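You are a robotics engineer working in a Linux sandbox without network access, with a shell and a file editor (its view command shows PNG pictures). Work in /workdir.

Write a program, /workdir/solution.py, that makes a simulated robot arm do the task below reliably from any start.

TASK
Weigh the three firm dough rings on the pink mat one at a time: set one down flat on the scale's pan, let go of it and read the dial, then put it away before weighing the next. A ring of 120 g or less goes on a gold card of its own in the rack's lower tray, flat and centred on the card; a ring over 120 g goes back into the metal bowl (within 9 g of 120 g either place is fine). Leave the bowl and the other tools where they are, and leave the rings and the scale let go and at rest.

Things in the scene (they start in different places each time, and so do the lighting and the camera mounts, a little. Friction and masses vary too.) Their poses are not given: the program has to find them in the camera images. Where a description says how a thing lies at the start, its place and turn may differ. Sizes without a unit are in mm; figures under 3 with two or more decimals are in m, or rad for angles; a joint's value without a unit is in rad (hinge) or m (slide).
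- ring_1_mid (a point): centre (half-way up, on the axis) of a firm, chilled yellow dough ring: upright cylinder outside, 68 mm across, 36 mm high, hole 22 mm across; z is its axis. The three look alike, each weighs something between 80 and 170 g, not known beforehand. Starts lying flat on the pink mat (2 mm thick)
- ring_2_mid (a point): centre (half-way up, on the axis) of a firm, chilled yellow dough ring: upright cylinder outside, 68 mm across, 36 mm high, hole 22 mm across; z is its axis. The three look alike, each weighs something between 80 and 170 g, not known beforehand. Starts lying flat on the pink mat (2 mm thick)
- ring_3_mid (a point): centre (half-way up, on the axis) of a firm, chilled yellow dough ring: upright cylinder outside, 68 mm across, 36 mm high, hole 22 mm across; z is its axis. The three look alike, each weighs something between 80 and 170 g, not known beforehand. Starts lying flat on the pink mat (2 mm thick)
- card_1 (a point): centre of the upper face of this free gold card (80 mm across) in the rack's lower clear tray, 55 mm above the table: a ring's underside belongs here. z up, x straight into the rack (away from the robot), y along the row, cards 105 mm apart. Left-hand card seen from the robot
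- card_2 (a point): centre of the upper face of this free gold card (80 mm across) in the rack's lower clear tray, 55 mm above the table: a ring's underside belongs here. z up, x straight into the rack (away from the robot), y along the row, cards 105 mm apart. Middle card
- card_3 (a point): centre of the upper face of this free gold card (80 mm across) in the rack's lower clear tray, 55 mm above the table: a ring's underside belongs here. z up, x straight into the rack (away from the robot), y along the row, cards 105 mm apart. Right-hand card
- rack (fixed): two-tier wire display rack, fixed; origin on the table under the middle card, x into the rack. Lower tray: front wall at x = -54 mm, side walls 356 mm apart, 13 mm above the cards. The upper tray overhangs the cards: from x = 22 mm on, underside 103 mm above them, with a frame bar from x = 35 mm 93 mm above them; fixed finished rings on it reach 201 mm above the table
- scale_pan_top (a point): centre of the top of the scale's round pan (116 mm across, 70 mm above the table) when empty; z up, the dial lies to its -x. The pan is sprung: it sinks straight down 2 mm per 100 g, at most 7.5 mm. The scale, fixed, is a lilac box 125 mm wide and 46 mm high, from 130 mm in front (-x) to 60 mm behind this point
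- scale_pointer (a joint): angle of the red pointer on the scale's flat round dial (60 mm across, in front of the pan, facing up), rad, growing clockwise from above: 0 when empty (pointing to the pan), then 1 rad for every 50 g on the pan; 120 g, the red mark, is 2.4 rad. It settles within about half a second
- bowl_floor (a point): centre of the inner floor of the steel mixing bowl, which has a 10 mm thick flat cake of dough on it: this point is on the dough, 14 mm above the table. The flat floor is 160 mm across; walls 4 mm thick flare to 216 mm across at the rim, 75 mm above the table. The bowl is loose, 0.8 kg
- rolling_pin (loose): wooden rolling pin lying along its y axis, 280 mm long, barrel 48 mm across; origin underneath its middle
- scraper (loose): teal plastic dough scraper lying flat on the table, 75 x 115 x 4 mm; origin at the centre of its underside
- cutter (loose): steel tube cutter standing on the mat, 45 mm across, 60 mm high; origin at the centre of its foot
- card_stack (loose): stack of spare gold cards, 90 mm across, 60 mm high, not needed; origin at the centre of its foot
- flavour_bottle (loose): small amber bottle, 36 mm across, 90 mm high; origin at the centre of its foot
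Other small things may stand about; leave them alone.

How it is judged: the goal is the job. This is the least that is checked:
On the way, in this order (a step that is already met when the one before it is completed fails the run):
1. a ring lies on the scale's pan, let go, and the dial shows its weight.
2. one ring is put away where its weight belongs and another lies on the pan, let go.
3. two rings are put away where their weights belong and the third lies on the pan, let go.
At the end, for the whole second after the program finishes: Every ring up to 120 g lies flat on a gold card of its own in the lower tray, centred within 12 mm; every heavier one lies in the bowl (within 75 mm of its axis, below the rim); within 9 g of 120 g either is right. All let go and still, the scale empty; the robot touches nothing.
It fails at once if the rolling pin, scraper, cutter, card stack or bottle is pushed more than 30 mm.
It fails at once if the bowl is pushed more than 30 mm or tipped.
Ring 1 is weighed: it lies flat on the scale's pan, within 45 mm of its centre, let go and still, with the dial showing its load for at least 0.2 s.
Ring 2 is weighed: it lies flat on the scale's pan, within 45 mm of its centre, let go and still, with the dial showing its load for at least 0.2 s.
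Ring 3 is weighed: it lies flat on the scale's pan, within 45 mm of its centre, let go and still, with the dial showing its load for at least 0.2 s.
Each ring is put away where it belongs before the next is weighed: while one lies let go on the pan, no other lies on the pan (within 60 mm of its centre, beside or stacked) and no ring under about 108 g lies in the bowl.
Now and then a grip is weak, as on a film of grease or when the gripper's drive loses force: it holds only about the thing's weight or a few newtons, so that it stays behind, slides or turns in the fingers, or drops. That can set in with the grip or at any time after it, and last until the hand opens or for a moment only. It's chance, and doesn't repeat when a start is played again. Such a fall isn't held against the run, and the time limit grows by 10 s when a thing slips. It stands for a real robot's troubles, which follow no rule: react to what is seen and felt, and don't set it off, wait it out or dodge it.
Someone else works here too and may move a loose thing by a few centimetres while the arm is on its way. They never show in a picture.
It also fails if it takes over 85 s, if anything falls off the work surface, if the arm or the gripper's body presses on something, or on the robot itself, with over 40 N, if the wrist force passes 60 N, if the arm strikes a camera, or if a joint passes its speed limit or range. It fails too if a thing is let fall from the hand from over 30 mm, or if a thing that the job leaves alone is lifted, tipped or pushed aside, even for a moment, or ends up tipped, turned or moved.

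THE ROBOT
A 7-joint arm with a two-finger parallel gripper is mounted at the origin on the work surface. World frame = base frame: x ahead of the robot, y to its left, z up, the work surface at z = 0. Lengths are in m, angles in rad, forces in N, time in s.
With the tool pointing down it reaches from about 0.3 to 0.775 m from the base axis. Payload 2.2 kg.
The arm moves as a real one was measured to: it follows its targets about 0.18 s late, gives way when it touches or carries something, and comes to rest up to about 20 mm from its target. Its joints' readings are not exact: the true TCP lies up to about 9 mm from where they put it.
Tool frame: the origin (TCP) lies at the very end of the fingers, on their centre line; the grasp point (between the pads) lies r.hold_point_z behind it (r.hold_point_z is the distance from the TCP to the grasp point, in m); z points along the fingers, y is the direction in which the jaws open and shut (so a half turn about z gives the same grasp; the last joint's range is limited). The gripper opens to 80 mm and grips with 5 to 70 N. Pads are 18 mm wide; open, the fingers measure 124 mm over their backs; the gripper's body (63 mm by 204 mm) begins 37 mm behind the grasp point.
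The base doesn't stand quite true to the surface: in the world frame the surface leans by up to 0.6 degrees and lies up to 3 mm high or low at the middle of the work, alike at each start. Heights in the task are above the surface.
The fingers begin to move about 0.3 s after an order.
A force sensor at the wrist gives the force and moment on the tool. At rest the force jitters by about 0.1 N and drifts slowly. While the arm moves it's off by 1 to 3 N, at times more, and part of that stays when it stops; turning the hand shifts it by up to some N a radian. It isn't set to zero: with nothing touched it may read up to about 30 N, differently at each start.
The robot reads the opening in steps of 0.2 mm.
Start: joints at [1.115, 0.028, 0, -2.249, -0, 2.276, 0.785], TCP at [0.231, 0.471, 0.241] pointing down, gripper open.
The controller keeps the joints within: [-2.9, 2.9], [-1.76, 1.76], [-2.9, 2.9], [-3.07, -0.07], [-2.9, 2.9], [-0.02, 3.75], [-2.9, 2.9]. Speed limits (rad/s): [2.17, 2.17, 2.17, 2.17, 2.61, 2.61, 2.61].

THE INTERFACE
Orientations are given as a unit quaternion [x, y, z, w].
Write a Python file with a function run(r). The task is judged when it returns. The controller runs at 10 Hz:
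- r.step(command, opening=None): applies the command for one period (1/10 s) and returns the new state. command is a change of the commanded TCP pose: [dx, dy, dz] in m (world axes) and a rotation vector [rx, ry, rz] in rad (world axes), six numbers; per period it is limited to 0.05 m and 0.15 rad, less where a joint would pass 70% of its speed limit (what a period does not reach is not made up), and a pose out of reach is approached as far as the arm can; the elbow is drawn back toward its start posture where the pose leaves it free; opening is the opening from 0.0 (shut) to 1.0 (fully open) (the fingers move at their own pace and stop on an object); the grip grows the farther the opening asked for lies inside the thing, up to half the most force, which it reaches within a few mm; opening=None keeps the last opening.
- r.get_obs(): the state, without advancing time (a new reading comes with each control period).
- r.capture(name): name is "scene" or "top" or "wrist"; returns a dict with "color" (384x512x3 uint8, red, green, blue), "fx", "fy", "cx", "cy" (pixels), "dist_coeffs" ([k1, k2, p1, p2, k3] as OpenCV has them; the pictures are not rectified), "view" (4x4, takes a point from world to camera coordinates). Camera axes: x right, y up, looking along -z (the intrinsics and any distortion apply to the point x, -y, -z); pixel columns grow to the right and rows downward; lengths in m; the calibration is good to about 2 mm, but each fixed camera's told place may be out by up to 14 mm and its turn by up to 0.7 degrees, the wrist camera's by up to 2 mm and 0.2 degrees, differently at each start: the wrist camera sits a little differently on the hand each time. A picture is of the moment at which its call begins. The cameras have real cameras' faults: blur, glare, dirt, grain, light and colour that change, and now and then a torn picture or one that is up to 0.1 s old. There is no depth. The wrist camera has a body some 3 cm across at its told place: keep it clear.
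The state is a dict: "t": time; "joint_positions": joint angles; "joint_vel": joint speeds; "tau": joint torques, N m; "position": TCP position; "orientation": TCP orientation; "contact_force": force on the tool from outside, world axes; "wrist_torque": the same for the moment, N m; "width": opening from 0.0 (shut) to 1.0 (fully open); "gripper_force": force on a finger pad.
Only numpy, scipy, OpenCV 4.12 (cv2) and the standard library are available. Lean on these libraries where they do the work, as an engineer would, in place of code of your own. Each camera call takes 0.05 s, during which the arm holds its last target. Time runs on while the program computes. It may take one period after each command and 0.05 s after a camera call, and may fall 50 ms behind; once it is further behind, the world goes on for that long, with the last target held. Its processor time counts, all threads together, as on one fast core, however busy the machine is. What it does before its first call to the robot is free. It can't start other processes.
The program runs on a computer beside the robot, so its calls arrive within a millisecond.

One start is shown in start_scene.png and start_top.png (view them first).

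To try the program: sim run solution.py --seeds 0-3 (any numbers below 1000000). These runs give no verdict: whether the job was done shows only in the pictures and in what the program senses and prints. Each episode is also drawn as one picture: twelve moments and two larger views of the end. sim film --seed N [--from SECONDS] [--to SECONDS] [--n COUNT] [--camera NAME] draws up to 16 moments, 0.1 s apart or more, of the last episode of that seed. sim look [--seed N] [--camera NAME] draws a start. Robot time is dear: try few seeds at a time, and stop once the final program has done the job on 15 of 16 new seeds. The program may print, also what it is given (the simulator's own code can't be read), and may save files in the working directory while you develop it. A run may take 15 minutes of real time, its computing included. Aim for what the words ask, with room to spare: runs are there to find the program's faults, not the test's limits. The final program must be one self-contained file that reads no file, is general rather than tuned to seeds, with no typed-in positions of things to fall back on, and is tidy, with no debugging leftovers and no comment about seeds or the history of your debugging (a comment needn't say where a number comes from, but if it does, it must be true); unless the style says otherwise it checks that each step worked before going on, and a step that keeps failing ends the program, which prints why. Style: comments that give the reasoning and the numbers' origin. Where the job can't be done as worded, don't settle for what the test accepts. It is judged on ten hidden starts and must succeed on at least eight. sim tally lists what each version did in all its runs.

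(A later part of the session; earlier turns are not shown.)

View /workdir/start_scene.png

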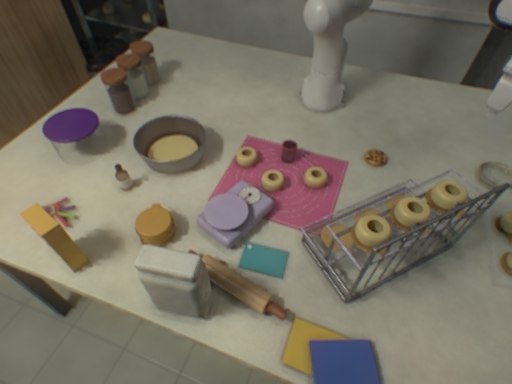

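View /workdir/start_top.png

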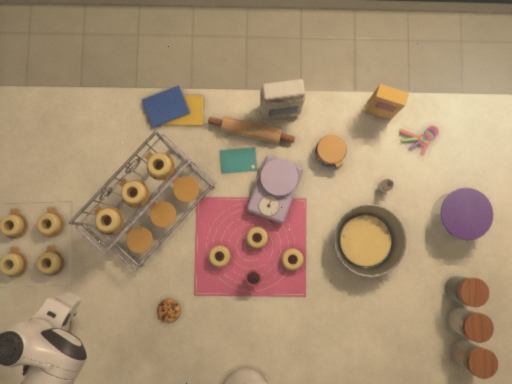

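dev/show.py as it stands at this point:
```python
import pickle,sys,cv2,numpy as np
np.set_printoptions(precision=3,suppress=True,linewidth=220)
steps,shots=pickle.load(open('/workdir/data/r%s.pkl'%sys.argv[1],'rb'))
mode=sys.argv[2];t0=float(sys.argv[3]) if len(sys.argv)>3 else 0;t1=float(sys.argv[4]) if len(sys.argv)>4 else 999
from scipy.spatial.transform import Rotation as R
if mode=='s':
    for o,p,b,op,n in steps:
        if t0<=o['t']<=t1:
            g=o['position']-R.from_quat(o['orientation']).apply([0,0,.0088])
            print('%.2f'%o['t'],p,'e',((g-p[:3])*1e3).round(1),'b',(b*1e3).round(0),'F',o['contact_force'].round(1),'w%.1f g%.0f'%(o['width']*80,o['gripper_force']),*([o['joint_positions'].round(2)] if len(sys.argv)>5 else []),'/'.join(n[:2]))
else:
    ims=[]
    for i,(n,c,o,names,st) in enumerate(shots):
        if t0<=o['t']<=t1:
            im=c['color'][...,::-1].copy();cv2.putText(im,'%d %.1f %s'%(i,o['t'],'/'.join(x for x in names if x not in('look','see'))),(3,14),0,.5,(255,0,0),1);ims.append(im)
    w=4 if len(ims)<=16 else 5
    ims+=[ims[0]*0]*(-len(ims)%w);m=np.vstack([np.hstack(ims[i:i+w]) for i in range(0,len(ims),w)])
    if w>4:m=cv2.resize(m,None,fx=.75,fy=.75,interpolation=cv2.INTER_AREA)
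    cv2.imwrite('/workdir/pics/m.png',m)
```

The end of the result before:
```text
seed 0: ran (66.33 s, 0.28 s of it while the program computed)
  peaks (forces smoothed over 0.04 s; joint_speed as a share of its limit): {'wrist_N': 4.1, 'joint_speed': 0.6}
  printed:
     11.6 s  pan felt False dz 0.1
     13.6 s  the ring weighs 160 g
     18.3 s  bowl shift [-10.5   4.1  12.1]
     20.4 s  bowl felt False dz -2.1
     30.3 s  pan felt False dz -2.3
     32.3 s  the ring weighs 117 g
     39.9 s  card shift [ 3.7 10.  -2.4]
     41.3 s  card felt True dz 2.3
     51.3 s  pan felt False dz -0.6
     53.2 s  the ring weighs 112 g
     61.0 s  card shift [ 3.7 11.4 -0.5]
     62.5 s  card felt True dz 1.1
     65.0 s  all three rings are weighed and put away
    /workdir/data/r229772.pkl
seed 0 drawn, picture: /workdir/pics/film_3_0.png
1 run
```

```bash
cd /workdir; python3 dev/show.py 229772 i; python3 dev/show.py 229772 s 4 45
```

View /workdir/pics/m.png

View /workdir/pics/film_3_0.png

```text
4.00 [0.421 0.05  0.25  0.186 0.   ] e [32.  52.7 -0.1] b [-6.  1.  7.] F [-2.2 -0.1 -8.5] w80.0 g0 move/measure_mat
4.10 [0.411 0.022 0.25  0.091 0.   ] e [28.4 51.   2.1] b [-8.  2.  6.] F [-0.6 -1.9 -7.9] w80.0 g0 move/measure_mat
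4.20 [0.403 0.001 0.25  0.02  0.   ] e [22.  43.7  3.1] b [-9.  3.  6.] F [-0.3 -2.1 -6.8] w80.0 g0 move/measure_mat
4.30 [ 0.398 -0.013  0.25  -0.028  0.   ] e [14.  32.7  3.2] b [-9.  4.  5.] F [-1.3 -1.6 -7.8] w80.0 g0 move/measure_mat
4.40 [ 0.395 -0.02   0.25  -0.051  0.   ] e [ 5.8 21.   3.1] b [-9.  5.  5.] F [-3.1 -0.5 -8.3] w80.0 g0 move/measure_mat
4.50 [ 0.395 -0.02   0.25  -0.052  0.   ] e [-1.7  9.6  2.8] b [-9.  4.  4.] F [-2.2 -0.7 -8.8] w80.0 g0 move/measure_mat
4.60 [ 0.395 -0.02   0.25  -0.052  0.   ] e [-5.7  4.6  2.4] b [-8.  4.  4.] F [-2.   0.1 -8.2] w80.0 g0 settle/measure_mat
4.70 [ 0.395 -0.02   0.25  -0.052  0.   ] e [-6.6  3.6  2. ] b [-7.  3.  4.] F [-2.   0.3 -8.3] w80.0 g0 settle/measure_mat
4.92 [ 0.401 -0.021  0.245 -0.054  0.   ] e [-11.4   5.1   7.6] b [-5.  2.  3.] F [-1.8  0.8 -8.4] w80.0 g0 move/pick_upright
5.03 [ 0.411 -0.023  0.234 -0.059  0.   ] e [-20.7   6.3  18. ] b [-4.  2.  3.] F [-2.2  0.6 -8.1] w80.0 g0 move/pick_upright
5.12 [ 0.427 -0.026  0.219 -0.067  0.   ] e [-32.5   7.3  30.5] b [-4.  1.  2.] F [-3.4  0.4 -7.9] w80.0 g0 move/pick_upright
5.22 [ 0.449 -0.029  0.198 -0.078  0.   ] e [-46.5   9.1  42. ] b [-3.  1.  1.] F [-1.5 -0.6 -7.5] w80.0 g0 move/pick_upright
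5.33 [ 0.47  -0.033  0.177 -0.088  0.   ] e [-54.7  11.1  48.6] b [-1.  0.  0.] F [-3.3  0.9 -9.1] w80.0 g0 move/pick_upright
5.42 [ 0.491 -0.036  0.156 -0.099  0.   ] e [-57.1  12.2  51.3] b [ 1. -1. -1.] F [-2.9  1.3 -8.6] w80.0 g0 move/pick_upright
5.53 [ 0.507 -0.039  0.141 -0.107  0.   ] e [-50.6  10.7  46. ] b [ 4. -2. -3.] F [-2.2  0.4 -6.5] w80.0 g0 move/pick_upright
5.62 [ 0.518 -0.041  0.13  -0.112  0.   ] e [-38.6   7.5  34.2] b [ 6. -2. -4.] F [-1.9  1.  -8.5] w80.0 g0 move/pick_upright
5.72 [ 0.523 -0.042  0.125 -0.115  0.   ] e [-24.9   4.   18.3] b [ 8. -3. -5.] F [ 0.2 -0.6 -7.5] w80.0 g0 move/pick_upright
5.83 [ 0.523 -0.042  0.125 -0.115  0.   ] e [-11.2   1.1   1.6] b [ 9. -3. -5.] F [-0.4 -0.2 -8.8] w80.0 g0 move/pick_upright
5.92 [ 0.523 -0.042  0.125 -0.115  0.   ] e [-3.1 -0.5 -8.3] b [10. -3. -4.] F [-0.6  0.7 -8.3] w80.0 g0 settle/pick_upright
6.03 [ 0.523 -0.042  0.125 -0.115  0.   ] e [  1.2  -0.9 -10.9] b [10. -3. -2.] F [-1.6  1.4 -8.6] w80.0 g0 settle/pick_upright
6.12 [ 0.523 -0.042  0.125 -0.115  0.   ] e [ 3.9 -0.8 -9.4] b [10. -2. -0.] F [-1.9  1.1 -8.3] w80.0 g0 settle/pick_upright
6.22 [ 0.523 -0.042  0.125 -0.115  0.   ] e [ 5.9 -0.8 -8.1] b [ 8. -2.  2.] F [-1.8  0.1 -8.2] w80.0 g0 settle/pick_upright
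6.33 [ 0.523 -0.042  0.125 -0.115  0.   ] e [ 6.6 -0.5 -7.2] b [ 6. -2.  4.] F [-2.   0.8 -7.9] w80.0 g0 settle/pick_upright
6.47 [ 0.523 -0.041  0.118 -0.115  0.   ] e [ 7.6 -0.6  1.7] b [ 5. -2.  5.] F [-2.   1.1 -7.8] w80.0 g0 move/grasp
6.58 [ 0.523 -0.04   0.105 -0.115  0.   ] e [ 7.8 -1.3 15.2] b [ 3. -2.  6.] F [-1.9  0.8 -8.2] w80.0 g0 move/grasp
6.67 [ 0.523 -0.039  0.085 -0.115  0.   ] e [ 6.2 -2.  33.1] b [ 2. -2.  7.] F [-1.7  1.  -7.2] w80.0 g0 move/grasp
6.78 [ 0.523 -0.038  0.072 -0.115  0.   ] e [ 3.7 -1.9 39. ] b [ 1. -2.  6.] F [-2.2  0.6 -7.4] w80.0 g0 move/grasp
6.88 [ 0.523 -0.037  0.065 -0.115  0.   ] e [ 1.2 -1.5 32.1] b [ 1. -2.  5.] F [-1.3  0.8 -6.7] w80.0 g0 move/grasp
6.97 [ 0.523 -0.037  0.065 -0.115  0.   ] e [-1.  -0.8 17. ] b [ 1. -2.  2.] F [-1.8  1.1 -8.1] w80.0 g0 move/grasp
7.08 [ 0.523 -0.037  0.065 -0.115  0.   ] e [-2.9 -0.4  5.1] b [ 2. -2.  1.] F [-1.9  1.1 -8.4] w80.0 g0 settle/grasp
7.17 [ 0.523 -0.037  0.065 -0.115  0.   ] e [-4.1 -0.2 -0.9] b [ 2. -2.  1.] F [-2.1  1.3 -8.5] w80.0 g0 settle/grasp
7.28 [ 0.523 -0.037  0.065 -0.115  0.   ] e [-4.3 -0.  -2.1] b [ 3. -2.  1.] F [-1.6  1.1 -8.4] w80.0 g0 settle/grasp
7.42 [ 0.522 -0.037  0.061 -0.115  0.   ] e [-3.6 -0.4  1.7] b [ 4. -2.  2.] F [-1.8  0.8 -8.4] w80.0 g0 move/grasp
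7.53 [ 0.522 -0.036  0.054 -0.115  0.   ] e [-3.1 -0.9  8.8] b [ 5. -2.  2.] F [-1.3  0.9 -8.2] w80.0 g0 move/grasp
7.62 [ 0.522 -0.036  0.047 -0.115  0.   ] e [-2.7 -0.6 15. ] b [ 5. -2.  2.] F [-1.6  1.1 -8.3] w80.0 g0 move/grasp
7.72 [ 0.522 -0.036  0.04  -0.115  0.   ] e [-2.8  0.1 18.6] b [ 6. -2.  2.] F [-2.1  1.4 -8.4] w80.0 g0 move/grasp
7.83 [ 0.522 -0.036  0.035 -0.115  0.   ] e [-3.3  0.4 17.8] b [ 6. -2.  1.] F [-1.7  1.3 -8.2] w80.0 g0 move/grasp
7.92 [ 0.522 -0.036  0.033 -0.115  0.   ] e [-3.4  0.5 12.2] b [ 7. -2. -0.] F [-2.   1.7 -7.8] w80.0 g0 move/grasp
8.03 [ 0.522 -0.036  0.033 -0.115  0.   ] e [-3.2  0.3  5.3] b [ 7. -2. -1.] F [-1.9  1.1 -9.1] w80.0 g0 settle/grasp
8.12 [ 0.522 -0.036  0.033 -0.115  0.   ] e [-2.4  0.2  0.8] b [ 8. -2. -1.] F [-2.2  1.  -8.3] w80.0 g0 settle/grasp
8.22 [ 0.522 -0.036  0.033 -0.115  0.   ] e [-1.3  0.1 -0.9] b [ 8. -2. -1.] F [-2.2  0.9 -8. ] w80.0 g0 settle/grasp
8.32 [ 0.522 -0.036  0.033 -0.115  0.   ] e [-0.1  0.1 -0.8] b [ 9. -2. -0.] F [-2.   0.1 -7.6] w80.0 g0 settle/grasp
8.43 [ 0.522 -0.036  0.033 -0.115  0.   ] e [ 0.9  0.2 -0.3] b [ 8. -2. -0.] F [-2.   0.7 -7.9] w80.0 g0 wait/grip
8.53 [ 0.522 -0.036  0.033 -0.115  0.   ] e [ 1.4  0.3 -0.1] b [ 8. -2. -0.] F [-1.8  1.  -8.2] w80.0 g0 wait/grip
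8.62 [ 0.522 -0.036  0.033 -0.115  0.   ] e [ 1.4  0.3 -0.1] b [ 8. -2. -0.] F [-1.8  0.6 -8.3] w80.0 g0 wait/grip
8.72 [ 0.522 -0.036  0.033 -0.115  0.   ] e [ 1.4  0.4 -0.1] b [ 8. -2. -0.] F [-1.7  0.9 -8.1] w73.9 g0 wait/grip
8.82 [ 0.522 -0.036  0.033 -0.115  0.   ] e [ 1.4  0.5 -0.1] b [ 8. -2. -0.] F [-2.1  0.9 -7.9] w66.2 g35 wait/grip
8.93 [ 0.522 -0.036  0.033 -0.115  0.   ] e [ 1.4  0.5 -0.1] b [ 8. -2. -0.] F [-2.4  1.  -6.8] w66.2 g35 wait/grip
9.03 [ 0.522 -0.036  0.04  -0.115  0.   ] e [ 1.6  0.4 -7.5] b [ 8. -2. -0.] F [-2.1  0.7 -8.9] w65.6 g25 move/put_on_pan
9.12 [ 0.522 -0.036  0.055 -0.115  0.   ] e [  1.9   0.4 -22.4] b [ 8. -2. -0.] F [-2.3  0.8 -9.6] w65.6 g24 move/put_on_pan
9.22 [ 0.522 -0.036  0.078 -0.115  0.   ] e [  3.6   0.1 -42.5] b [ 8. -3. -0.] F [ -2.5   0.6 -11.3] w65.6 g24 move/put_on_pan
9.32 [ 0.529 -0.039  0.1   -0.113  0.   ] e [ -0.6   4.  -55.7] b [ 7. -2.  1.] F [ -1.5   1.1 -11.6] w65.6 g24 move/put_on_pan
9.43 [ 0.542 -0.047  0.116 -0.109  0.   ] e [ -9.8  11.2 -52.2] b [ 6. -3.  3.] F [-2.4  1.7 -9.2] w65.6 g24 move/put_on_pan
9.53 [ 0.561 -0.058  0.123 -0.104  0.   ] e [-22.   19.7 -35.3] b [ 4. -3.  6.] F [ -2.5   2.  -10. ] w65.6 g24 move/put_on_pan
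9.62 [ 0.587 -0.073  0.123 -0.098  0.   ] e [-36.9  28.  -12.2] b [ 2. -3.  8.] F [-0.5  1.6 -7.9] w65.6 g24 move/put_on_pan
9.72 [ 0.613 -0.088  0.123 -0.091  0.   ] e [-47.8  32.2   4.2] b [ 1. -3.  8.] F [-2.5  1.4 -9.7] w65.6 g24 move/put_on_pan
9.82 [ 0.639 -0.103  0.123 -0.084  0.   ] e [-55.5  32.9  13.6] b [ 1. -4.  6.] F [-1.7  1.5 -8.8] w65.6 g24 move/put_on_pan
9.93 [ 0.662 -0.117  0.12  -0.078  0.   ] e [-57.   30.1  19.5] b [ 2. -4.  3.] F [-2.7  1.6 -9.8] w65.6 g24 move/put_on_pan
10.03 [ 0.678 -0.126  0.117 -0.073  0.   ] e [-50.   23.7  19.5] b [ 4. -4.  0.] F [ -1.8   2.7 -10.9] w65.6 g24 move/put_on_pan
10.12 [ 0.688 -0.132  0.113 -0.071  0.   ] e [-37.8  15.5  14.7] b [ 5. -4. -1.] F [ -0.5   1.1 -10.3] w65.6 g24 move/put_on_pan
10.22 [ 0.692 -0.134  0.11  -0.07   0.   ] e [-23.3   7.3   7.6] b [ 7. -4. -2.] F [-2.4  1.  -9.6] w65.6 g24 move/put_on_pan
10.32 [ 0.692 -0.134  0.11  -0.07   0.   ] e [-10.6   1.4  -2.4] b [ 9. -4. -2.] F [ -0.3   0.  -10.4] w65.6 g24 settle/put_on_pan
10.43 [ 0.692 -0.134  0.11  -0.07   0.   ] e [-2.9 -0.4 -9.1] b [10. -4. -0.] F [-1.3  0.7 -9.5] w65.6 g24 settle/put_on_pan
10.53 [ 0.692 -0.134  0.11  -0.07   0.   ] e [  1.6  -0.  -10.3] b [10. -4.  1.] F [-1.8  0.4 -9.4] w65.6 g24 settle/put_on_pan
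10.62 [ 0.692 -0.134  0.11  -0.07   0.   ] e [ 3.9  0.9 -7.9] b [ 8. -4.  5.] F [-1.5  0.5 -9.4] w65.6 g24 settle/put_on_pan
10.72 [ 0.692 -0.134  0.11  -0.07   0.   ] e [ 5.5  1.3 -5.6] b [ 7. -4.  6.] F [-1.5  0.7 -9.1] w65.6 g24 settle/put_on_pan
10.82 [ 0.692 -0.134  0.11  -0.07   0.   ] e [ 6.2  0.9 -4.5] b [ 6. -5.  7.] F [-1.9  0.5 -9.5] w65.6 g24 settle/put_on_pan
10.93 [ 0.692 -0.134  0.107 -0.07   0.   ] e [ 6.1  0.  -0.9] b [ 4. -5.  8.] F [ -1.9   0.6 -10.1] w65.6 g24 set_down/put_on_pan
11.03 [ 0.692 -0.134  0.103 -0.07   0.   ] e [ 5.9 -0.9  2.5] b [ 3. -5.  9.] F [-1.7  0.6 -9.9] w65.6 g24 set_down/put_on_pan
11.12 [ 0.692 -0.134  0.1   -0.07   0.   ] e [ 5.7 -1.5  6. ] b [ 2. -4.  9.] F [ -2.1   0.5 -10. ] w65.6 g24 set_down/put_on_pan
11.22 [ 0.692 -0.134  0.096 -0.07   0.   ] e [ 5.3 -1.6  9. ] b [ 1. -4.  9.] F [-1.8  0.7 -9.9] w65.6 g24 set_down/put_on_pan
11.32 [ 0.692 -0.134  0.093 -0.07   0.   ] e [ 3.8 -1.2 10.8] b [ 1. -4.  9.] F [ -2.5   0.3 -10. ] w65.6 g24 set_down/put_on_pan
11.43 [ 0.692 -0.134  0.089 -0.07   0.   ] e [ 2.1 -0.7 12. ] b [ 1. -4.  9.] F [-1.7  0.1 -9.9] w65.6 g24 set_down/put_on_pan
11.53 [ 0.692 -0.134  0.089 -0.07   0.   ] e [ 1.4 -0.6 10.1] b [ 1. -4.  9.] F [-1.7  0.7 -8.6] w65.6 g24 wait/set_down
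11.62 [ 0.692 -0.134  0.089 -0.07   0.   ] e [ 1.  -0.5  9.1] b [ 1. -4.  9.] F [-1.6  0.7 -7.7] w65.6 g24 wait/set_down
11.72 [ 0.692 -0.134  0.089 -0.07   0.   ] e [ 1.  -0.5  9. ] b [ 1. -4.  9.] F [-1.5  0.8 -7.5] w65.6 g24 wait/release
11.82 [ 0.692 -0.134  0.089 -0.07   0.   ] e [ 1.  -0.5  9. ] b [ 1. -4.  9.] F [-1.6  0.8 -7.7] w65.6 g24 wait/release
11.93 [ 0.692 -0.134  0.089 -0.07   0.   ] e [ 1.  -0.6  8.9] b [ 1. -4.  9.] F [-1.5  0.8 -7.8] w65.6 g24 wait/release
12.03 [ 0.692 -0.134  0.089 -0.07   0.   ] e [ 1.  -0.4  8.9] b [ 1. -4.  9.] F [-1.6  0.6 -8.4] w71.8 g0 wait/release
12.12 [ 0.692 -0.134  0.089 -0.07   0.   ] e [ 1.  -0.5  8.9] b [ 1. -4.  9.] F [-1.5  0.6 -8.2] w78.7 g0 wait/release
12.22 [ 0.689 -0.134  0.095 -0.07   0.   ] e [ 4.3 -0.7  3. ] b [ 1. -4.  9.] F [-1.7  0.8 -8.3] w79.8 g0 move/weigh
12.32 [ 0.682 -0.134  0.107 -0.07   0.   ] e [10.8 -1.4 -8.5] b [ 1. -4.  7.] F [-1.8  1.1 -8.5] w80.0 g0 move/weigh
12.43 [ 0.672 -0.133  0.124 -0.07   0.   ] e [ 19.8  -2.5 -24.2] b [ 1. -4.  5.] F [-1.6  1.1 -9.2] w80.0 g0 move/weigh
12.53 [ 0.665 -0.133  0.137 -0.07   0.   ] e [ 23.6  -3.3 -30.3] b [ 0. -4.  5.] F [-1.8  1.8 -9.2] w80.0 g0 move/weigh
12.62 [ 0.661 -0.132  0.144 -0.07   0.   ] e [ 22.5  -3.8 -24.7] b [-1. -3.  6.] F [-2.1  0.9 -8.6] w80.0 g0 move/weigh
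12.72 [ 0.66  -0.132  0.145 -0.07   0.   ] e [ 17.4  -3.5 -11.7] b [-3. -3.  7.] F [-1.9  0.2 -7.3] w80.0 g0 move/weigh
12.82 [ 0.66  -0.132  0.145 -0.07   0.   ] e [11.5 -2.5 -0.8] b [-6. -2.  7.] F [-1.9  0.4 -7.4] w80.0 g0 settle/weigh
12.93 [ 0.66  -0.132  0.145 -0.07   0.   ] e [ 6.1 -1.2  4.2] b [-7. -2.  7.] F [-1.7  0.1 -7.9] w80.0 g0 settle/weigh
13.03 [ 0.66  -0.132  0.145 -0.07   0.   ] e [1.6 0.1 4.4] b [-8. -2.  6.] F [-1.8  0.  -7.9] w80.0 g0 settle/weigh
13.12 [ 0.66  -0.132  0.145 -0.07   0.   ] e [-1.5  0.9  2.4] b [-8. -2.  4.] F [-2.2  0.7 -7.5] w80.0 g0 settle/weigh
13.22 [ 0.66  -0.132  0.145 -0.07   0.   ] e [-3.4  1.2  0.3] b [-7. -2.  4.] F [-2.   0.4 -8.4] w80.0 g0 settle/weigh
13.32 [ 0.66  -0.132  0.145 -0.07   0.   ] e [-4.2  1.2 -0.5] b [-6. -3.  5.] F [-2.2  0.2 -8.5] w80.0 g0 settle/weigh
13.47 [ 0.66  -0.132  0.145 -0.07   0.   ] e [-4.2  0.9 -0.5] b [-4. -3.  5.] F [-2.4  0.6 -8.1] w80.0 g0 wait/weigh
13.57 [ 0.66  -0.132  0.145 -0.07   0.   ] e [-4.2  0.8 -0.5] b [-4. -3.  5.] F [-2.3  0.6 -8.4] w80.0 g0 wait/weigh
13.78 [ 0.666 -0.133  0.142 -0.071  0.   ] e [-10.1   1.7   2.6] b [-4. -3.  5.] F [-2.2  0.5 -8.1] w80.0 g0 move/grasp
13.88 [ 0.676 -0.135  0.136 -0.075  0.   ] e [-20.1   3.4   8. ] b [-3. -3.  5.] F [-2.5  0.8 -8.1] w80.0 g0 move/grasp
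13.97 [ 0.686 -0.136  0.131 -0.078  0.   ] e [-27.7   4.8  13.3] b [-3. -3.  5.] F [-3.6  1.  -6.4] w80.0 g0 move/grasp
14.07 [ 0.69  -0.137  0.129 -0.079  0.   ] e [-24.7   4.5  13.8] b [-1. -4.  4.] F [-1.7  1.3 -6.8] w80.0 g0 move/grasp
14.18 [ 0.69  -0.137  0.129 -0.079  0.   ] e [-16.1   3.2   9.4] b [ 1. -4.  3.] F [-1.8  1.2 -7.6] w80.0 g0 settle/grasp
14.28 [ 0.69  -0.137  0.129 -0.079  0.   ] e [-9.8  2.   3.8] b [ 3. -4.  2.] F [-1.5  0.2 -8.7] w80.0 g0 settle/grasp
14.38 [ 0.69  -0.137  0.129 -0.079  0.   ] e [-5.7  1.1 -0.5] b [ 4. -5.  1.] F [-1.5  0.1 -8.3] w80.0 g0 settle/grasp
14.47 [ 0.69  -0.137  0.129 -0.079  0.   ] e [-3.   0.4 -2.5] b [ 5. -5.  2.] F [-1.6  0.6 -8.5] w80.0 g0 settle/grasp
14.57 [ 0.69  -0.137  0.129 -0.079  0.   ] e [-1.  -0.1 -2.4] b [ 6. -5.  3.] F [-1.8  0.4 -8.4] w80.0 g0 settle/grasp
14.68 [ 0.69  -0.137  0.129 -0.079  0.   ] e [ 0.3 -0.3 -1. ] b [ 5. -5.  3.] F [-1.5  0.9 -8.7] w80.0 g0 settle/grasp
14.78 [ 0.69  -0.137  0.129 -0.079  0.   ] e [ 1.1 -0.4  0.4] b [ 5. -5.  3.] F [-1.5  0.7 -7.9] w80.0 g0 settle/grasp
14.88 [ 0.69  -0.137  0.129 -0.079  0.   ] e [ 1.4 -0.4  0.8] b [ 5. -5.  3.] F [-1.6  0.5 -8.3] w80.0 g0 settle/grasp
15.03 [ 0.69  -0.136  0.125 -0.079  0.   ] e [ 1.5 -0.4  4.2] b [ 4. -5.  3.] F [-1.7  0.6 -8.3] w80.0 g0 move/grasp
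15.12 [ 0.69  -0.136  0.118 -0.079  0.   ] e [ 1.5 -0.6 10.5] b [ 4. -5.  3.] F [-2.2  0.8 -7.8] w80.0 g0 move/grasp
15.22 [ 0.69  -0.136  0.111 -0.079  0.   ] e [ 0.8 -0.5 14.6] b [ 4. -4.  3.] F [-1.5  1.  -7.7] w80.0 g0 move/grasp
15.32 [ 0.69  -0.136  0.104 -0.079  0.   ] e [-0.8 -0.1 16. ] b [ 4. -4.  3.] F [-2.6  1.  -8.5] w80.0 g0 move/grasp
15.43 [ 0.69  -0.136  0.099 -0.079  0.   ] e [-2.2  0.2 14.2] b [ 4. -4.  2.] F [-1.   0.8 -7.8] w80.0 g0 move/grasp
15.53 [ 0.69  -0.136  0.097 -0.079  0.   ] e [-2.8  0.3  8.7] b [ 5. -5.  2.] F [-1.9  0.4 -8.7] w80.0 g0 move/grasp
15.62 [ 0.69  -0.136  0.097 -0.079  0.   ] e [-3.3  0.4  2.5] b [ 5. -5.  2.] F [-0.7  0.9 -8.5] w80.0 g0 settle/grasp
15.72 [ 0.69  -0.136  0.097 -0.079  0.   ] e [-3.3  0.4 -0.8] b [ 6. -5.  2.] F [-1.1  1.  -8.4] w80.0 g0 settle/grasp
15.82 [ 0.69  -0.136  0.097 -0.079  0.   ] e [-2.6  0.4 -1.2] b [ 6. -5.  2.] F [-1.8  0.9 -8.5] w80.0 g0 settle/grasp
15.93 [ 0.69  -0.136  0.097 -0.079  0.   ] e [-1.5  0.3 -0.2] b [ 7. -5.  2.] F [-1.6  1.3 -8.7] w80.0 g0 wait/grip
16.02 [ 0.69  -0.136  0.097 -0.079  0.   ] e [-0.5  0.1  0.9] b [ 7. -5.  2.] F [-1.6  0.5 -8.1] w80.0 g0 wait/grip
16.12 [ 0.69  -0.136  0.097 -0.079  0.   ] e [0.2 0.  1.6] b [ 7. -5.  2.] F [-1.8  0.9 -8.2] w80.0 g0 wait/grip
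16.23 [ 0.69  -0.136  0.097 -0.079  0.   ] e [ 0.4 -0.   1.8] b [ 7. -5.  2.] F [-1.8  0.8 -8.3] w73.9 g0 wait/grip
16.32 [ 0.69  -0.136  0.097 -0.079  0.   ] e [0.4 0.  1.7] b [ 7. -5.  2.] F [-2.   0.9 -8.1] w65.6 g35 wait/grip
16.43 [ 0.69  -0.136  0.097 -0.079  0.   ] e [0.4 0.  1.6] b [ 7. -5.  2.] F [-2.3  0.8 -8. ] w65.6 g35 wait/grip
16.52 [ 0.689 -0.137  0.104 -0.08   0.   ] e [ 1.1  0.8 -4.8] b [ 7. -5.  2.] F [-2.4  1.  -8.2] w65.6 g35 move/put_in_bowl
16.62 [ 0.684 -0.143  0.11  -0.089  0.   ] e [  7.3   6.9 -10.7] b [ 7. -5.  2.] F [-2.2  1.5 -8.9] w65.6 g35 move/put_in_bowl
16.73 [ 0.673 -0.155  0.116 -0.106  0.   ] e [ 18.1  16.7 -16. ] b [ 7. -5.  2.] F [-1.6  2.5 -9.8] w65.6 g35 move/put_in_bowl
16.82 [ 0.657 -0.173  0.123 -0.131  0.   ] e [ 32.6  27.3 -19.9] b [ 7. -4.  3.] F [-0.1  2.8 -9.1] w65.6 g35 move/put_in_bowl
< truncated lines 126-278 >
... [-4.7  1.1  0.2] b [-5. -1.  5.] F [-1.8  1.  -7.9] w80.0 g0 move/grasp
32.58 [ 0.657 -0.132  0.144 -0.079  0.05 ] e [-5.   1.3  2.4] b [-4. -1.  5.] F [-1.9  0.7 -7.8] w80.0 g0 move/grasp
32.67 [ 0.659 -0.132  0.141 -0.079  0.1  ] e [-3.5  0.9  5.2] b [-3. -1.  5.] F [-2.   0.7 -7.4] w80.0 g0 move/grasp
32.77 [ 0.661 -0.133  0.138 -0.079  0.15 ] e [-1.   0.3  6. ] b [-3. -1.  5.] F [-1.2  0.8 -7.1] w80.0 g0 move/grasp
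32.88 [ 0.663 -0.133  0.136 -0.079  0.2  ] e [ 0.8 -0.1  4.7] b [-4. -1.  5.] F [-1.2 -0.1 -9. ] w80.0 g0 move/grasp
32.98 [ 0.665 -0.133  0.133 -0.079  0.25 ] e [ 1.2 -0.2  2.8] b [-5. -1.  5.] F [-1.3  0.8 -8.3] w80.0 g0 move/grasp
33.08 [ 0.667 -0.134  0.13  -0.079  0.3  ] e [ 0.7 -0.1  1.6] b [-6. -0.  6.] F [-1.1  1.  -8.8] w80.0 g0 move/grasp
33.17 [ 0.669 -0.134  0.127 -0.079  0.35 ] e [-0.2  0.3  1.5] b [-7. -0.  7.] F [-0.5  0.7 -8.2] w80.0 g0 move/grasp
33.27 [ 0.671 -0.135  0.124 -0.078  0.4  ] e [-1.3  0.8  2.3] b [-7. -0.  7.] F [-0.1  1.4 -8.8] w80.0 g0 move/grasp
33.38 [ 0.672 -0.135  0.122 -0.078  0.44 ] e [-2.2  1.2  3.3] b [-8. -0.  8.] F [-1.8  0.9 -8.8] w80.0 g0 move/grasp
33.48 [ 0.673 -0.135  0.121 -0.078  0.464] e [-3.4  1.5  3.9] b [-8. -0.  8.] F [-1.7  1.5 -9.4] w80.0 g0 move/grasp
33.58 [ 0.674 -0.135  0.12  -0.078  0.471] e [-4.7  1.5  3.8] b [-7. -1.  8.] F [-1.3  0.9 -9.9] w80.0 g0 move/grasp
33.67 [ 0.674 -0.135  0.12  -0.078  0.471] e [-5.7  1.2  3.4] b [-6. -1.  7.] F [-1.3  0.8 -9.6] w80.0 g0 settle/grasp
33.77 [ 0.674 -0.135  0.12  -0.078  0.471] e [-5.9  1.   3.4] b [-5. -1.  7.] F [-1.2  0.8 -9.8] w80.0 g0 settle/grasp
33.88 [ 0.674 -0.135  0.12  -0.078  0.471] e [-5.7  1.1  3.7] b [-4. -1.  6.] F [-1.2  0.6 -9.4] w80.0 g0 settle/grasp
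33.98 [ 0.674 -0.135  0.12  -0.078  0.471] e [-5.7  1.4  3.7] b [-2. -1.  5.] F [-1.3  0.5 -9.5] w80.0 g0 settle/grasp
34.08 [ 0.674 -0.135  0.12  -0.078  0.471] e [-5.6  1.6  3.7] b [-1. -2.  4.] F [-1.3  0.8 -9.6] w80.0 g0 settle/grasp
34.17 [ 0.674 -0.135  0.12  -0.078  0.471] e [-5.7  1.6  3.6] b [ 0. -2.  3.] F [-1.3  0.6 -9.5] w80.0 g0 settle/grasp
34.27 [ 0.674 -0.135  0.12  -0.078  0.471] e [-5.8  1.6  3.1] b [ 2. -3.  2.] F [-1.1  0.7 -9.5] w80.0 g0 settle/grasp
34.38 [ 0.674 -0.135  0.12  -0.078  0.471] e [-6.   1.7  2.2] b [ 3. -3.  1.] F [-1.   0.5 -9.5] w80.0 g0 settle/grasp
34.48 [ 0.674 -0.135  0.12  -0.078  0.471] e [-5.8  1.7  1.4] b [ 5. -4.  1.] F [-1.3  0.7 -9.5] w80.0 g0 settle/grasp
34.58 [ 0.674 -0.135  0.12  -0.078  0.471] e [-4.7  1.4  0.9] b [ 6. -4.  1.] F [-1.6  0.5 -9.4] w80.0 g0 settle/grasp
34.73 [ 0.673 -0.133  0.121 -0.078  0.471] e [-2.5 -1.1 -0.2] b [ 7. -4.  1.] F [-1.1  0.9 -9.4] w80.0 g0 move/grasp
34.83 [ 0.673 -0.131  0.122 -0.078  0.471] e [-1.5 -3.2 -1. ] b [ 7. -4.  1.] F [-1.2  0.9 -9.5] w80.0 g0 move/grasp
34.92 [ 0.673 -0.129  0.122 -0.078  0.471] e [-0.8 -4.8 -1.4] b [ 7. -4.  1.] F [-1.   0.7 -9.9] w80.0 g0 move/grasp
35.02 [ 0.673 -0.129  0.122 -0.078  0.471] e [-0.4 -4.  -1.1] b [ 8. -4.  1.] F [ -1.2   1.  -10.3] w80.0 g0 settle/grasp
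35.12 [ 0.673 -0.129  0.122 -0.078  0.471] e [-0.1 -3.1 -1. ] b [ 8. -4.  1.] F [ -0.9   0.7 -10. ] w80.0 g0 settle/grasp
35.23 [ 0.673 -0.129  0.122 -0.078  0.471] e [ 0.1 -2.6 -0.9] b [ 8. -3.  1.] F [-1.3  0.7 -9.9] w80.0 g0 settle/grasp
35.38 [ 0.675 -0.13   0.119 -0.078  0.471] e [-1.3 -1.9  2.3] b [ 8. -2.  1.] F [-1.2  0.6 -9.9] w80.0 g0 move/grasp
35.48 [ 0.678 -0.13   0.113 -0.078  0.471] e [-4.1 -1.1  8.4] b [ 8. -2.  2.] F [-1.9  0.4 -9.5] w80.0 g0 move/grasp
35.58 [ 0.681 -0.13   0.107 -0.078  0.471] e [-6.5 -0.1 12.8] b [ 8. -2.  2.] F [-1.   0.  -9.4] w80.0 g0 move/grasp
35.67 [ 0.684 -0.13   0.1   -0.078  0.471] e [-8.1  0.8 14.6] b [ 8. -2.  2.] F [-1.   0.8 -9.4] w80.0 g0 move/grasp
35.77 [ 0.687 -0.131  0.096 -0.078  0.471] e [-8.1  1.3 13.2] b [ 8. -2.  1.] F [ -0.5   0.9 -10. ] w80.0 g0 move/grasp
35.88 [ 0.687 -0.131  0.094 -0.078  0.471] e [-6.   1.5  8.3] b [ 9. -2.  1.] F [-1.6  0.7 -9.8] w80.0 g0 move/grasp
35.98 [ 0.687 -0.131  0.094 -0.078  0.471] e [-3.3  1.3  2.5] b [ 9. -2.  1.] F [-0.8  0.5 -9.7] w80.0 g0 settle/grasp
36.08 [ 0.687 -0.131  0.094 -0.078  0.471] e [-1.2  0.9 -1. ] b [ 9. -3.  1.] F [-0.9  1.1 -9.7] w80.0 g0 settle/grasp
36.17 [ 0.687 -0.131  0.094 -0.078  0.471] e [ 0.3  0.6 -2. ] b [10. -3.  1.] F [-1.1  0.7 -9.8] w80.0 g0 settle/grasp
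36.27 [ 0.687 -0.131  0.094 -0.078  0.471] e [ 1.3  0.3 -1.4] b [ 9. -3.  2.] F [-1.3  0.9 -9.8] w80.0 g0 settle/grasp
36.38 [ 0.687 -0.131  0.094 -0.078  0.471] e [ 2.   0.1 -0.7] b [ 9. -3.  2.] F [-1.6  0.6 -9.8] w80.0 g0 wait/grip
36.48 [ 0.687 -0.131  0.094 -0.078  0.471] e [ 2.2  0.  -0.4] b [ 9. -3.  2.] F [-1.4  0.9 -9.9] w80.0 g0 wait/grip
36.58 [ 0.687 -0.131  0.094 -0.078  0.471] e [ 2.2  0.  -0.4] b [ 9. -3.  2.] F [-1.6  0.9 -9.9] w80.0 g0 wait/grip
36.67 [ 0.687 -0.131  0.094 -0.078  0.471] e [ 2.2  0.  -0.4] b [ 9. -3.  2.] F [-1.6  0.9 -9.9] w73.9 g0 wait/grip
36.77 [ 0.687 -0.131  0.094 -0.078  0.471] e [ 2.2  0.1 -0.4] b [ 9. -3.  2.] F [-1.6  0.8 -9.9] w67.0 g35 wait/grip
36.88 [ 0.687 -0.131  0.094 -0.078  0.471] e [ 2.2  0.1 -0.4] b [ 9. -3.  2.] F [-1.7  0.7 -9.8] w67.0 g35 wait/grip
36.98 [ 0.686 -0.129  0.1   -0.074  0.471] e [ 3.1 -1.5 -6.1] b [ 9. -3.  2.] F [-1.7  0.8 -9.8] w67.0 g35 move/put_on_card
37.08 [ 0.682 -0.121  0.105 -0.053  0.471] e [  8.   -9.5 -11.6] b [ 8. -3.  2.] F [ -1.6   0.4 -10. ] w67.0 g35 move/put_on_card
37.17 [ 0.673 -0.106  0.111 -0.015  0.471] e [ 17.3 -22.1 -16. ] b [ 8. -3.  2.] F [ -1.4  -0.8 -10.8] w67.0 g35 move/put_on_card
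37.27 [ 0.661 -0.085  0.117  0.04   0.471] e [ 29.7 -34.7 -19.1] b [ 7. -3.  3.] F [ -0.3  -0.8 -10.8] w67.0 g35 move/put_on_card
37.38 [ 0.646 -0.06   0.117  0.108  0.471] e [ 40.6 -44.2 -15.1] b [ 5. -3.  5.] F [  0.5  -0.1 -10.2] w67.0 g35 move/put_on_card
37.48 [ 0.631 -0.034  0.117  0.175  0.471] e [ 46.  -47.2 -10.3] b [ 2. -4.  6.] F [ -1.5  -1.2 -12.3] w67.0 g35 move/put_on_card
37.58 [ 0.616 -0.008  0.117  0.243  0.471] e [ 46.4 -46.6  -6.6] b [-0. -5.  8.] F [ -0.4  -1.  -11.3] w67.0 g35 move/put_on_card
37.67 [0.601 0.018 0.117 0.311 0.471] e [ 43.7 -45.2  -4. ] b [-3. -6.  9.] F [ -1.   -1.  -10.8] w67.0 g35 move/put_on_card
37.77 [0.586 0.044 0.117 0.379 0.471] e [ 39.7 -44.6  -2. ] b [-5. -7.  9.] F [ -1.9  -0.5 -11.2] w67.0 g35 move/put_on_card
37.88 [0.571 0.07  0.117 0.446 0.471] e [ 35.5 -44.8  -0.5] b [-6. -9. 10.] F [-1.2  0.4 -9.6] w67.0 g35 move/put_on_card
37.98 [0.555 0.096 0.117 0.514 0.471] e [ 31.8 -45.5   0.5] b [ -7. -10.  10.] F [  0.5  -1.1 -10.4] w67.0 g35 move/put_on_card
38.08 [0.54  0.122 0.117 0.582 0.471] e [ 29.  -46.5   1.2] b [ -7. -11.   9.] F [-0.4 -0.5 -9.3] w67.0 g35 move/put_on_card
38.17 [0.525 0.148 0.117 0.65  0.471] e [ 27.  -47.4   1.7] b [ -6. -12.   9.] F [-1.8 -1.2 -9. ] w67.0 g35 move/put_on_card
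38.27 [0.51  0.174 0.117 0.718 0.471] e [ 25.7 -48.2   1.9] b [ -6. -12.   9.] F [ -0.8   0.5 -11.9] w67.0 g35 move/put_on_card
38.38 [0.498 0.194 0.117 0.77  0.471] e [ 21.5 -43.5   2.1] b [ -5. -13.   8.] F [ -0.8  -2.2 -10.1] w67.0 g35 move/put_on_card
38.48 [0.49  0.208 0.117 0.806 0.471] e [ 15.  -35.2   2.3] b [ -4. -13.   8.] F [ -0.6  -0.3 -10.7] w67.0 g35 move/put_on_card
38.58 [0.486 0.215 0.117 0.825 0.471] e [  7.9 -25.4   2.3] b [ -3. -13.   8.] F [ -0.7  -0.2 -10.8] w67.0 g35 move/put_on_card
38.67 [0.486 0.216 0.117 0.827 0.471] e [  1.  -14.5   2. ] b [ -2. -12.   7.] F [  0.1   0.1 -11.9] w67.0 g35 move/put_on_card
38.77 [0.489 0.219 0.116 0.827 0.471] e [ -5.7 -12.    2.1] b [ -2. -10.   7.] F [  0.6  -1.1 -11.1] w67.0 g35 move/put_on_card
38.88 [0.496 0.227 0.116 0.827 0.471] e [-13.6 -16.4   2.4] b [-1. -9.  7.] F [  0.   -1.3 -10.4] w67.0 g35 move/put_on_card
38.98 [0.506 0.238 0.114 0.827 0.471] e [-23.  -25.    2.3] b [-1. -8.  7.] F [  0.1  -1.6 -11.1] w67.0 g35 move/put_on_card
39.08 [0.516 0.249 0.112 0.827 0.471] e [-27.6 -30.5   4.6] b [ 1. -7.  7.] F [ -0.4  -0.9 -11.2] w67.0 g35 move/put_on_card
39.17 [0.525 0.258 0.111 0.827 0.471] e [-27.2 -30.2   8.6] b [ 2. -5.  6.] F [ -1.1  -1.2 -11. ] w67.0 g35 move/put_on_card
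39.27 [0.53  0.264 0.109 0.827 0.471] e [-22.7 -23.7  10.6] b [ 3. -4.  5.] F [  0.8  -1.1 -11.4] w67.0 g35 move/put_on_card
39.38 [0.532 0.266 0.109 0.827 0.471] e [-15.8 -14.4   9.9] b [ 5. -2.  4.] F [  1.   -1.  -10.1] w67.0 g35 move/put_on_card
39.48 [0.532 0.266 0.109 0.827 0.471] e [-9.3 -6.4  7.2] b [ 6. -1.  2.] F [ -0.3  -0.1 -10.6] w67.0 g35 settle/put_on_card
39.58 [0.532 0.266 0.109 0.827 0.471] e [-5.  -2.8  3.9] b [ 7. -1.  1.] F [  0.8  -0.6 -11.1] w67.0 g35 settle/put_on_card
39.67 [0.532 0.266 0.109 0.827 0.471] e [-2.2 -2.4  1. ] b [ 8. -1.  1.] F [  0.6  -1.3 -10.5] w67.0 g35 settle/put_on_card
39.77 [0.532 0.266 0.109 0.827 0.471] e [-0.4 -3.  -0.8] b [8. 0. 1.] F [  0.3  -1.8 -10.9] w67.0 g35 settle/put_on_card
39.88 [0.532 0.266 0.109 0.827 0.471] e [ 0.7 -3.2 -1.5] b [8. 1. 2.] F [  0.8  -1.3 -11.1] w67.0 g35 settle/put_on_card
40.02 [0.532 0.269 0.106 0.827 0.471] e [ 0.7 -4.9  1.6] b [8. 2. 2.] F [  0.6  -1.2 -11.2] w67.0 g35 move/put_on_card
40.12 [0.533 0.274 0.1   0.827 0.471] e [-0.4 -9.2  6.9] b [7. 2. 2.] F [  0.3  -1.7 -11. ] w67.0 g35 move/put_on_card
40.23 [0.534 0.28  0.095 0.827 0.471] e [ -1.6 -12.   10.5] b [7. 2. 2.] F [  0.2  -2.1 -10.2] w67.0 g35 move/put_on_card
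40.33 [0.535 0.284 0.092 0.827 0.471] e [ -2.5 -10.3   9.8] b [7. 2. 2.] F [  1.   -1.1 -11.4] w67.0 g35 move/put_on_card
40.42 [0.535 0.284 0.091 0.827 0.471] e [-2.9 -5.   5.5] b [7. 2. 2.] F [ -0.   -1.1 -11.2] w67.0 g35 move/put_on_card
40.52 [0.535 0.284 0.091 0.827 0.471] e [-2.9 -0.6  1.6] b [8. 3. 2.] F [  0.8  -1.3 -10.6] w67.0 g35 settle/put_on_card
40.62 [0.535 0.284 0.091 0.827 0.471] e [-2.   1.  -0.5] b [8. 2. 2.] F [  0.8  -1.  -11.2] w67.0 g35 settle/put_on_card
40.73 [0.535 0.284 0.091 0.827 0.471] e [-0.7  0.6 -1.1] b [9. 2. 2.] F [  0.4  -1.7 -10.7] w67.0 g35 settle/put_on_card
40.83 [0.535 0.284 0.091 0.827 0.471] e [ 0.5 -0.1 -1. ] b [9. 2. 2.] F [  0.4  -1.3 -11.1] w67.0 g35 settle/put_on_card
40.92 [0.535 0.284 0.088 0.827 0.471] e [ 1.1 -0.3  2.8] b [8. 2. 2.] F [  0.1  -1.3 -10.7] w67.0 g35 set_down/put_on_card
41.02 [0.535 0.284 0.084 0.827 0.471] e [ 1.  -0.4  5.9] b [8. 2. 2.] F [  0.3  -1.1 -10.5] w67.0 g35 set_down/put_on_card
41.12 [0.535 0.284 0.081 0.827 0.471] e [ 0.4 -0.8  7.5] b [8. 2. 3.] F [  0.1  -1.2 -10.4] w67.0 g35 set_down/put_on_card
41.23 [0.535 0.284 0.077 0.827 0.471] e [-0.2 -1.3  7.9] b [8. 2. 3.] F [  0.7  -1.5 -10.6] w67.0 g35 set_down/put_on_card
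41.33 [0.535 0.284 0.074 0.827 0.471] e [ 0.4 -0.8  9.8] b [8. 2. 3.] F [ 0.5 -1.9 -6.4] w67.0 g35 set_down/put_on_card
41.42 [0.535 0.284 0.084 0.827 0.471] e [ 1.4 -0.1  0.1] b [8. 2. 3.] F [ 0.6 -1.8 -6.8] w67.0 g35 wait/release
41.52 [0.535 0.284 0.084 0.827 0.471] e [1.6 0.1 0.3] b [8. 2. 3.] F [  0.4  -1.4 -10.1] w67.0 g35 wait/release
41.62 [0.535 0.284 0.084 0.827 0.471] e [1.6 0.1 0.3] b [8. 2. 3.] F [  0.5  -1.2 -10.2] w67.0 g35 wait/release
41.73 [0.535 0.284 0.084 0.827 0.471] e [1.8 0.1 0.4] b [8. 2. 3.] F [ 0.4 -1.2 -9.9] w73.2 g0 wait/release
41.83 [0.535 0.284 0.084 0.827 0.471] e [2.  0.2 0.6] b [8. 2. 3.] F [ 0.4 -1.4 -9.8] w79.1 g0 wait/release
41.92 [0.534 0.282 0.088 0.827 0.471] e [ 3.7  1.9 -3.8] b [8. 2. 3.] F [ 0.7 -1.5 -9.7] w80.0 g0 move/put_on_card
42.02 [0.531 0.279 0.097 0.827 0.471] e [  6.8   5.3 -12.6] b [8. 2. 3.] F [  0.7  -1.4 -10. ] w80.0 g0 move/put_on_card
42.12 [0.526 0.274 0.11  0.827 0.471] e [ 12.   10.7 -24.3] b [7. 2. 2.] F [  0.4  -2.1 -10.7] w80.0 g0 move/put_on_card
42.23 [0.522 0.27  0.121 0.827 0.471] e [ 17.2  15.2 -27.6] b [6. 2. 3.] F [ 2.  -0.5 -9.8] w80.0 g0 move/put_on_card
42.33 [0.52  0.268 0.127 0.827 0.471] e [ 19.1  15.4 -22.5] b [4. 0. 4.] F [ 1.2 -1.9 -9.6] w80.0 g0 move/put_on_card
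42.42 [0.52  0.267 0.128 0.827 0.471] e [ 17.6  11.5 -12.4] b [ 2. -1.  5.] F [ 1.  -1.8 -9.4] w80.0 g0 move/put_on_card
42.52 [0.52  0.267 0.128 0.827 0.471] e [14.   6.7 -3.6] b [-1. -3.  6.] F [ 0.4 -2.4 -9.4] w80.0 g0 settle/put_on_card
42.62 [0.52  0.267 0.128 0.827 0.471] e [9.6 3.5 0.8] b [-3. -4.  6.] F [ 0.8 -1.8 -9. ] w80.0 g0 settle/put_on_card
42.73 [0.52  0.267 0.128 0.827 0.471] e [5.  2.  1.6] b [-4. -4.  5.] F [ 0.6 -1.8 -9.3] w80.0 g0 settle/put_on_card
42.83 [0.52  0.267 0.128 0.827 0.471] e [1.5 1.5 0.6] b [-5. -4.  5.] F [ 1.  -1.  -9.7] w80.0 g0 settle/put_on_card
42.92 [0.52  0.267 0.128 0.827 0.471] e [-0.7  1.2 -0.7] b [-5. -5.  5.] F [  0.2  -1.7 -10.3] w80.0 g0 settle/put_on_card
43.02 [0.52  0.267 0.128 0.827 0.471] e [-1.6  0.8 -1.4] b [-4. -5.  5.] F [ 0.4 -1.4 -9.9] w80.0 g0 settle/put_on_card
43.17 [0.517 0.265 0.129 0.827 0.459] e [ 1.2  2.9 -2.1] b [-4. -5.  6.] F [ 0.8 -1.3 -9.8] w80.0 g0 move/put_on_card
43.27 [0.512 0.259 0.131 0.827 0.434] e [ 6.1  7.4 -3.5] b [-4. -5.  6.] F [ 0.9 -1.5 -9.2] w80.0 g0 move/put_on_card
43.38 [0.505 0.251 0.133 0.827 0.396] e [11.4 12.9 -6.1] b [-4. -5.  6.] F [  0.8  -0.9 -10.4] w80.0 g0 move/put_on_card
43.48 [0.495 0.241 0.137 0.827 0.346] e [17.1 18.5 -8.9] b [-4. -5.  6.] F [ 1.3 -1.3 -9.7] w80.0 g0 move/put_on_card
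43.58 [0.486 0.231 0.14  0.827 0.3  ] e [19.8 20.7 -9.8] b [-4. -5.  7.] F [  1.1  -1.1 -10.7] w80.0 g0 move/put_on_card
43.67 [0.479 0.223 0.143 0.827 0.266] e [18.7 18.4 -7.9] b [-4. -5.  7.] F [ 1.5 -2.1 -8.9] w80.0 g0 move/put_on_card
43.77 [0.475 0.219 0.144 0.827 0.245] e [14.9 13.6 -4. ] b [-4. -5.  8.] F [ 0.8 -1.8 -7.7] w80.0 g0 move/put_on_card
43.88 [0.473 0.217 0.145 0.827 0.236] e [9.4 8.3 0.2] b [-5. -6.  8.] F [ 1.1 -2.8 -8.6] w80.0 g0 move/put_on_card
43.98 [0.472 0.209 0.144 0.802 0.23 ] e [ 4.6 11.   3.7] b [-6. -6.  7.] F [ 0.5 -1.8 -7.6] w80.0 g0 move/pick_upright
44.08 [0.47  0.195 0.143 0.751 0.219] e [ 2.5 21.4  5.3] b [-6. -6.  6.] F [ 0.  -1.  -8.7] w80.0 g0 move/pick_upright
44.17 [0.468 0.172 0.142 0.674 0.203] e [ 2.5 35.3  5. ] b [-6. -6.  6.] F [ 0.3  0.7 -7.6] w80.0 g0 move/pick_upright
44.27 [0.464 0.143 0.14  0.572 0.18 ] e [ 4.4 48.9  3.7] b [-5. -5.  5.] F [ 1.2  0.2 -9.6] w80.0 g0 move/pick_upright
44.38 [0.46  0.113 0.138 0.47  0.158] e [ 6.7 54.3  1.9] b [-5. -5.  5.] F [ -1.4  -0.6 -10.7] w80.0 g0 move/pick_upright
44.48 [0.456 0.083 0.136 0.368 0.136] e [ 8.5 54.3  0.6] b [-5. -4.  6.] F [-0.5  0.5 -8.9] w80.0 g0 move/pick_upright
44.58 [0.452 0.054 0.135 0.266 0.114] e [ 9.3 52.8  0.3] b [-5. -3.  6.] F [-0.  -1.  -9.5] w80.0 g0 move/pick_upright
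44.67 [0.449 0.024 0.133 0.164 0.092] e [ 9.2 52.2  1. ] b [-5. -2.  7.] F [ 0.4 -2.2 -8.2] w80.0 g0 move/pick_upright
44.77 [ 0.445 -0.006  0.131  0.062  0.07 ] e [ 8.6 52.6  2.1] b [-6. -0.  7.] F [-2.2 -0.3 -9.9] w80.0 g0 move/pick_upright
44.88 [ 0.441 -0.036  0.129 -0.04   0.048] e [ 7.7 53.7  3.4] b [-6.  1.  8.] F [-1.4  0.2 -9.2] w80.0 g0 move/pick_upright
44.98 [ 0.437 -0.063  0.127 -0.134  0.028] e [ 6.5 52.5  4.4] b [-6.  1.  7.] F [-0.3 -0.2 -8.6] w80.0 g0 move/pick_upright
```

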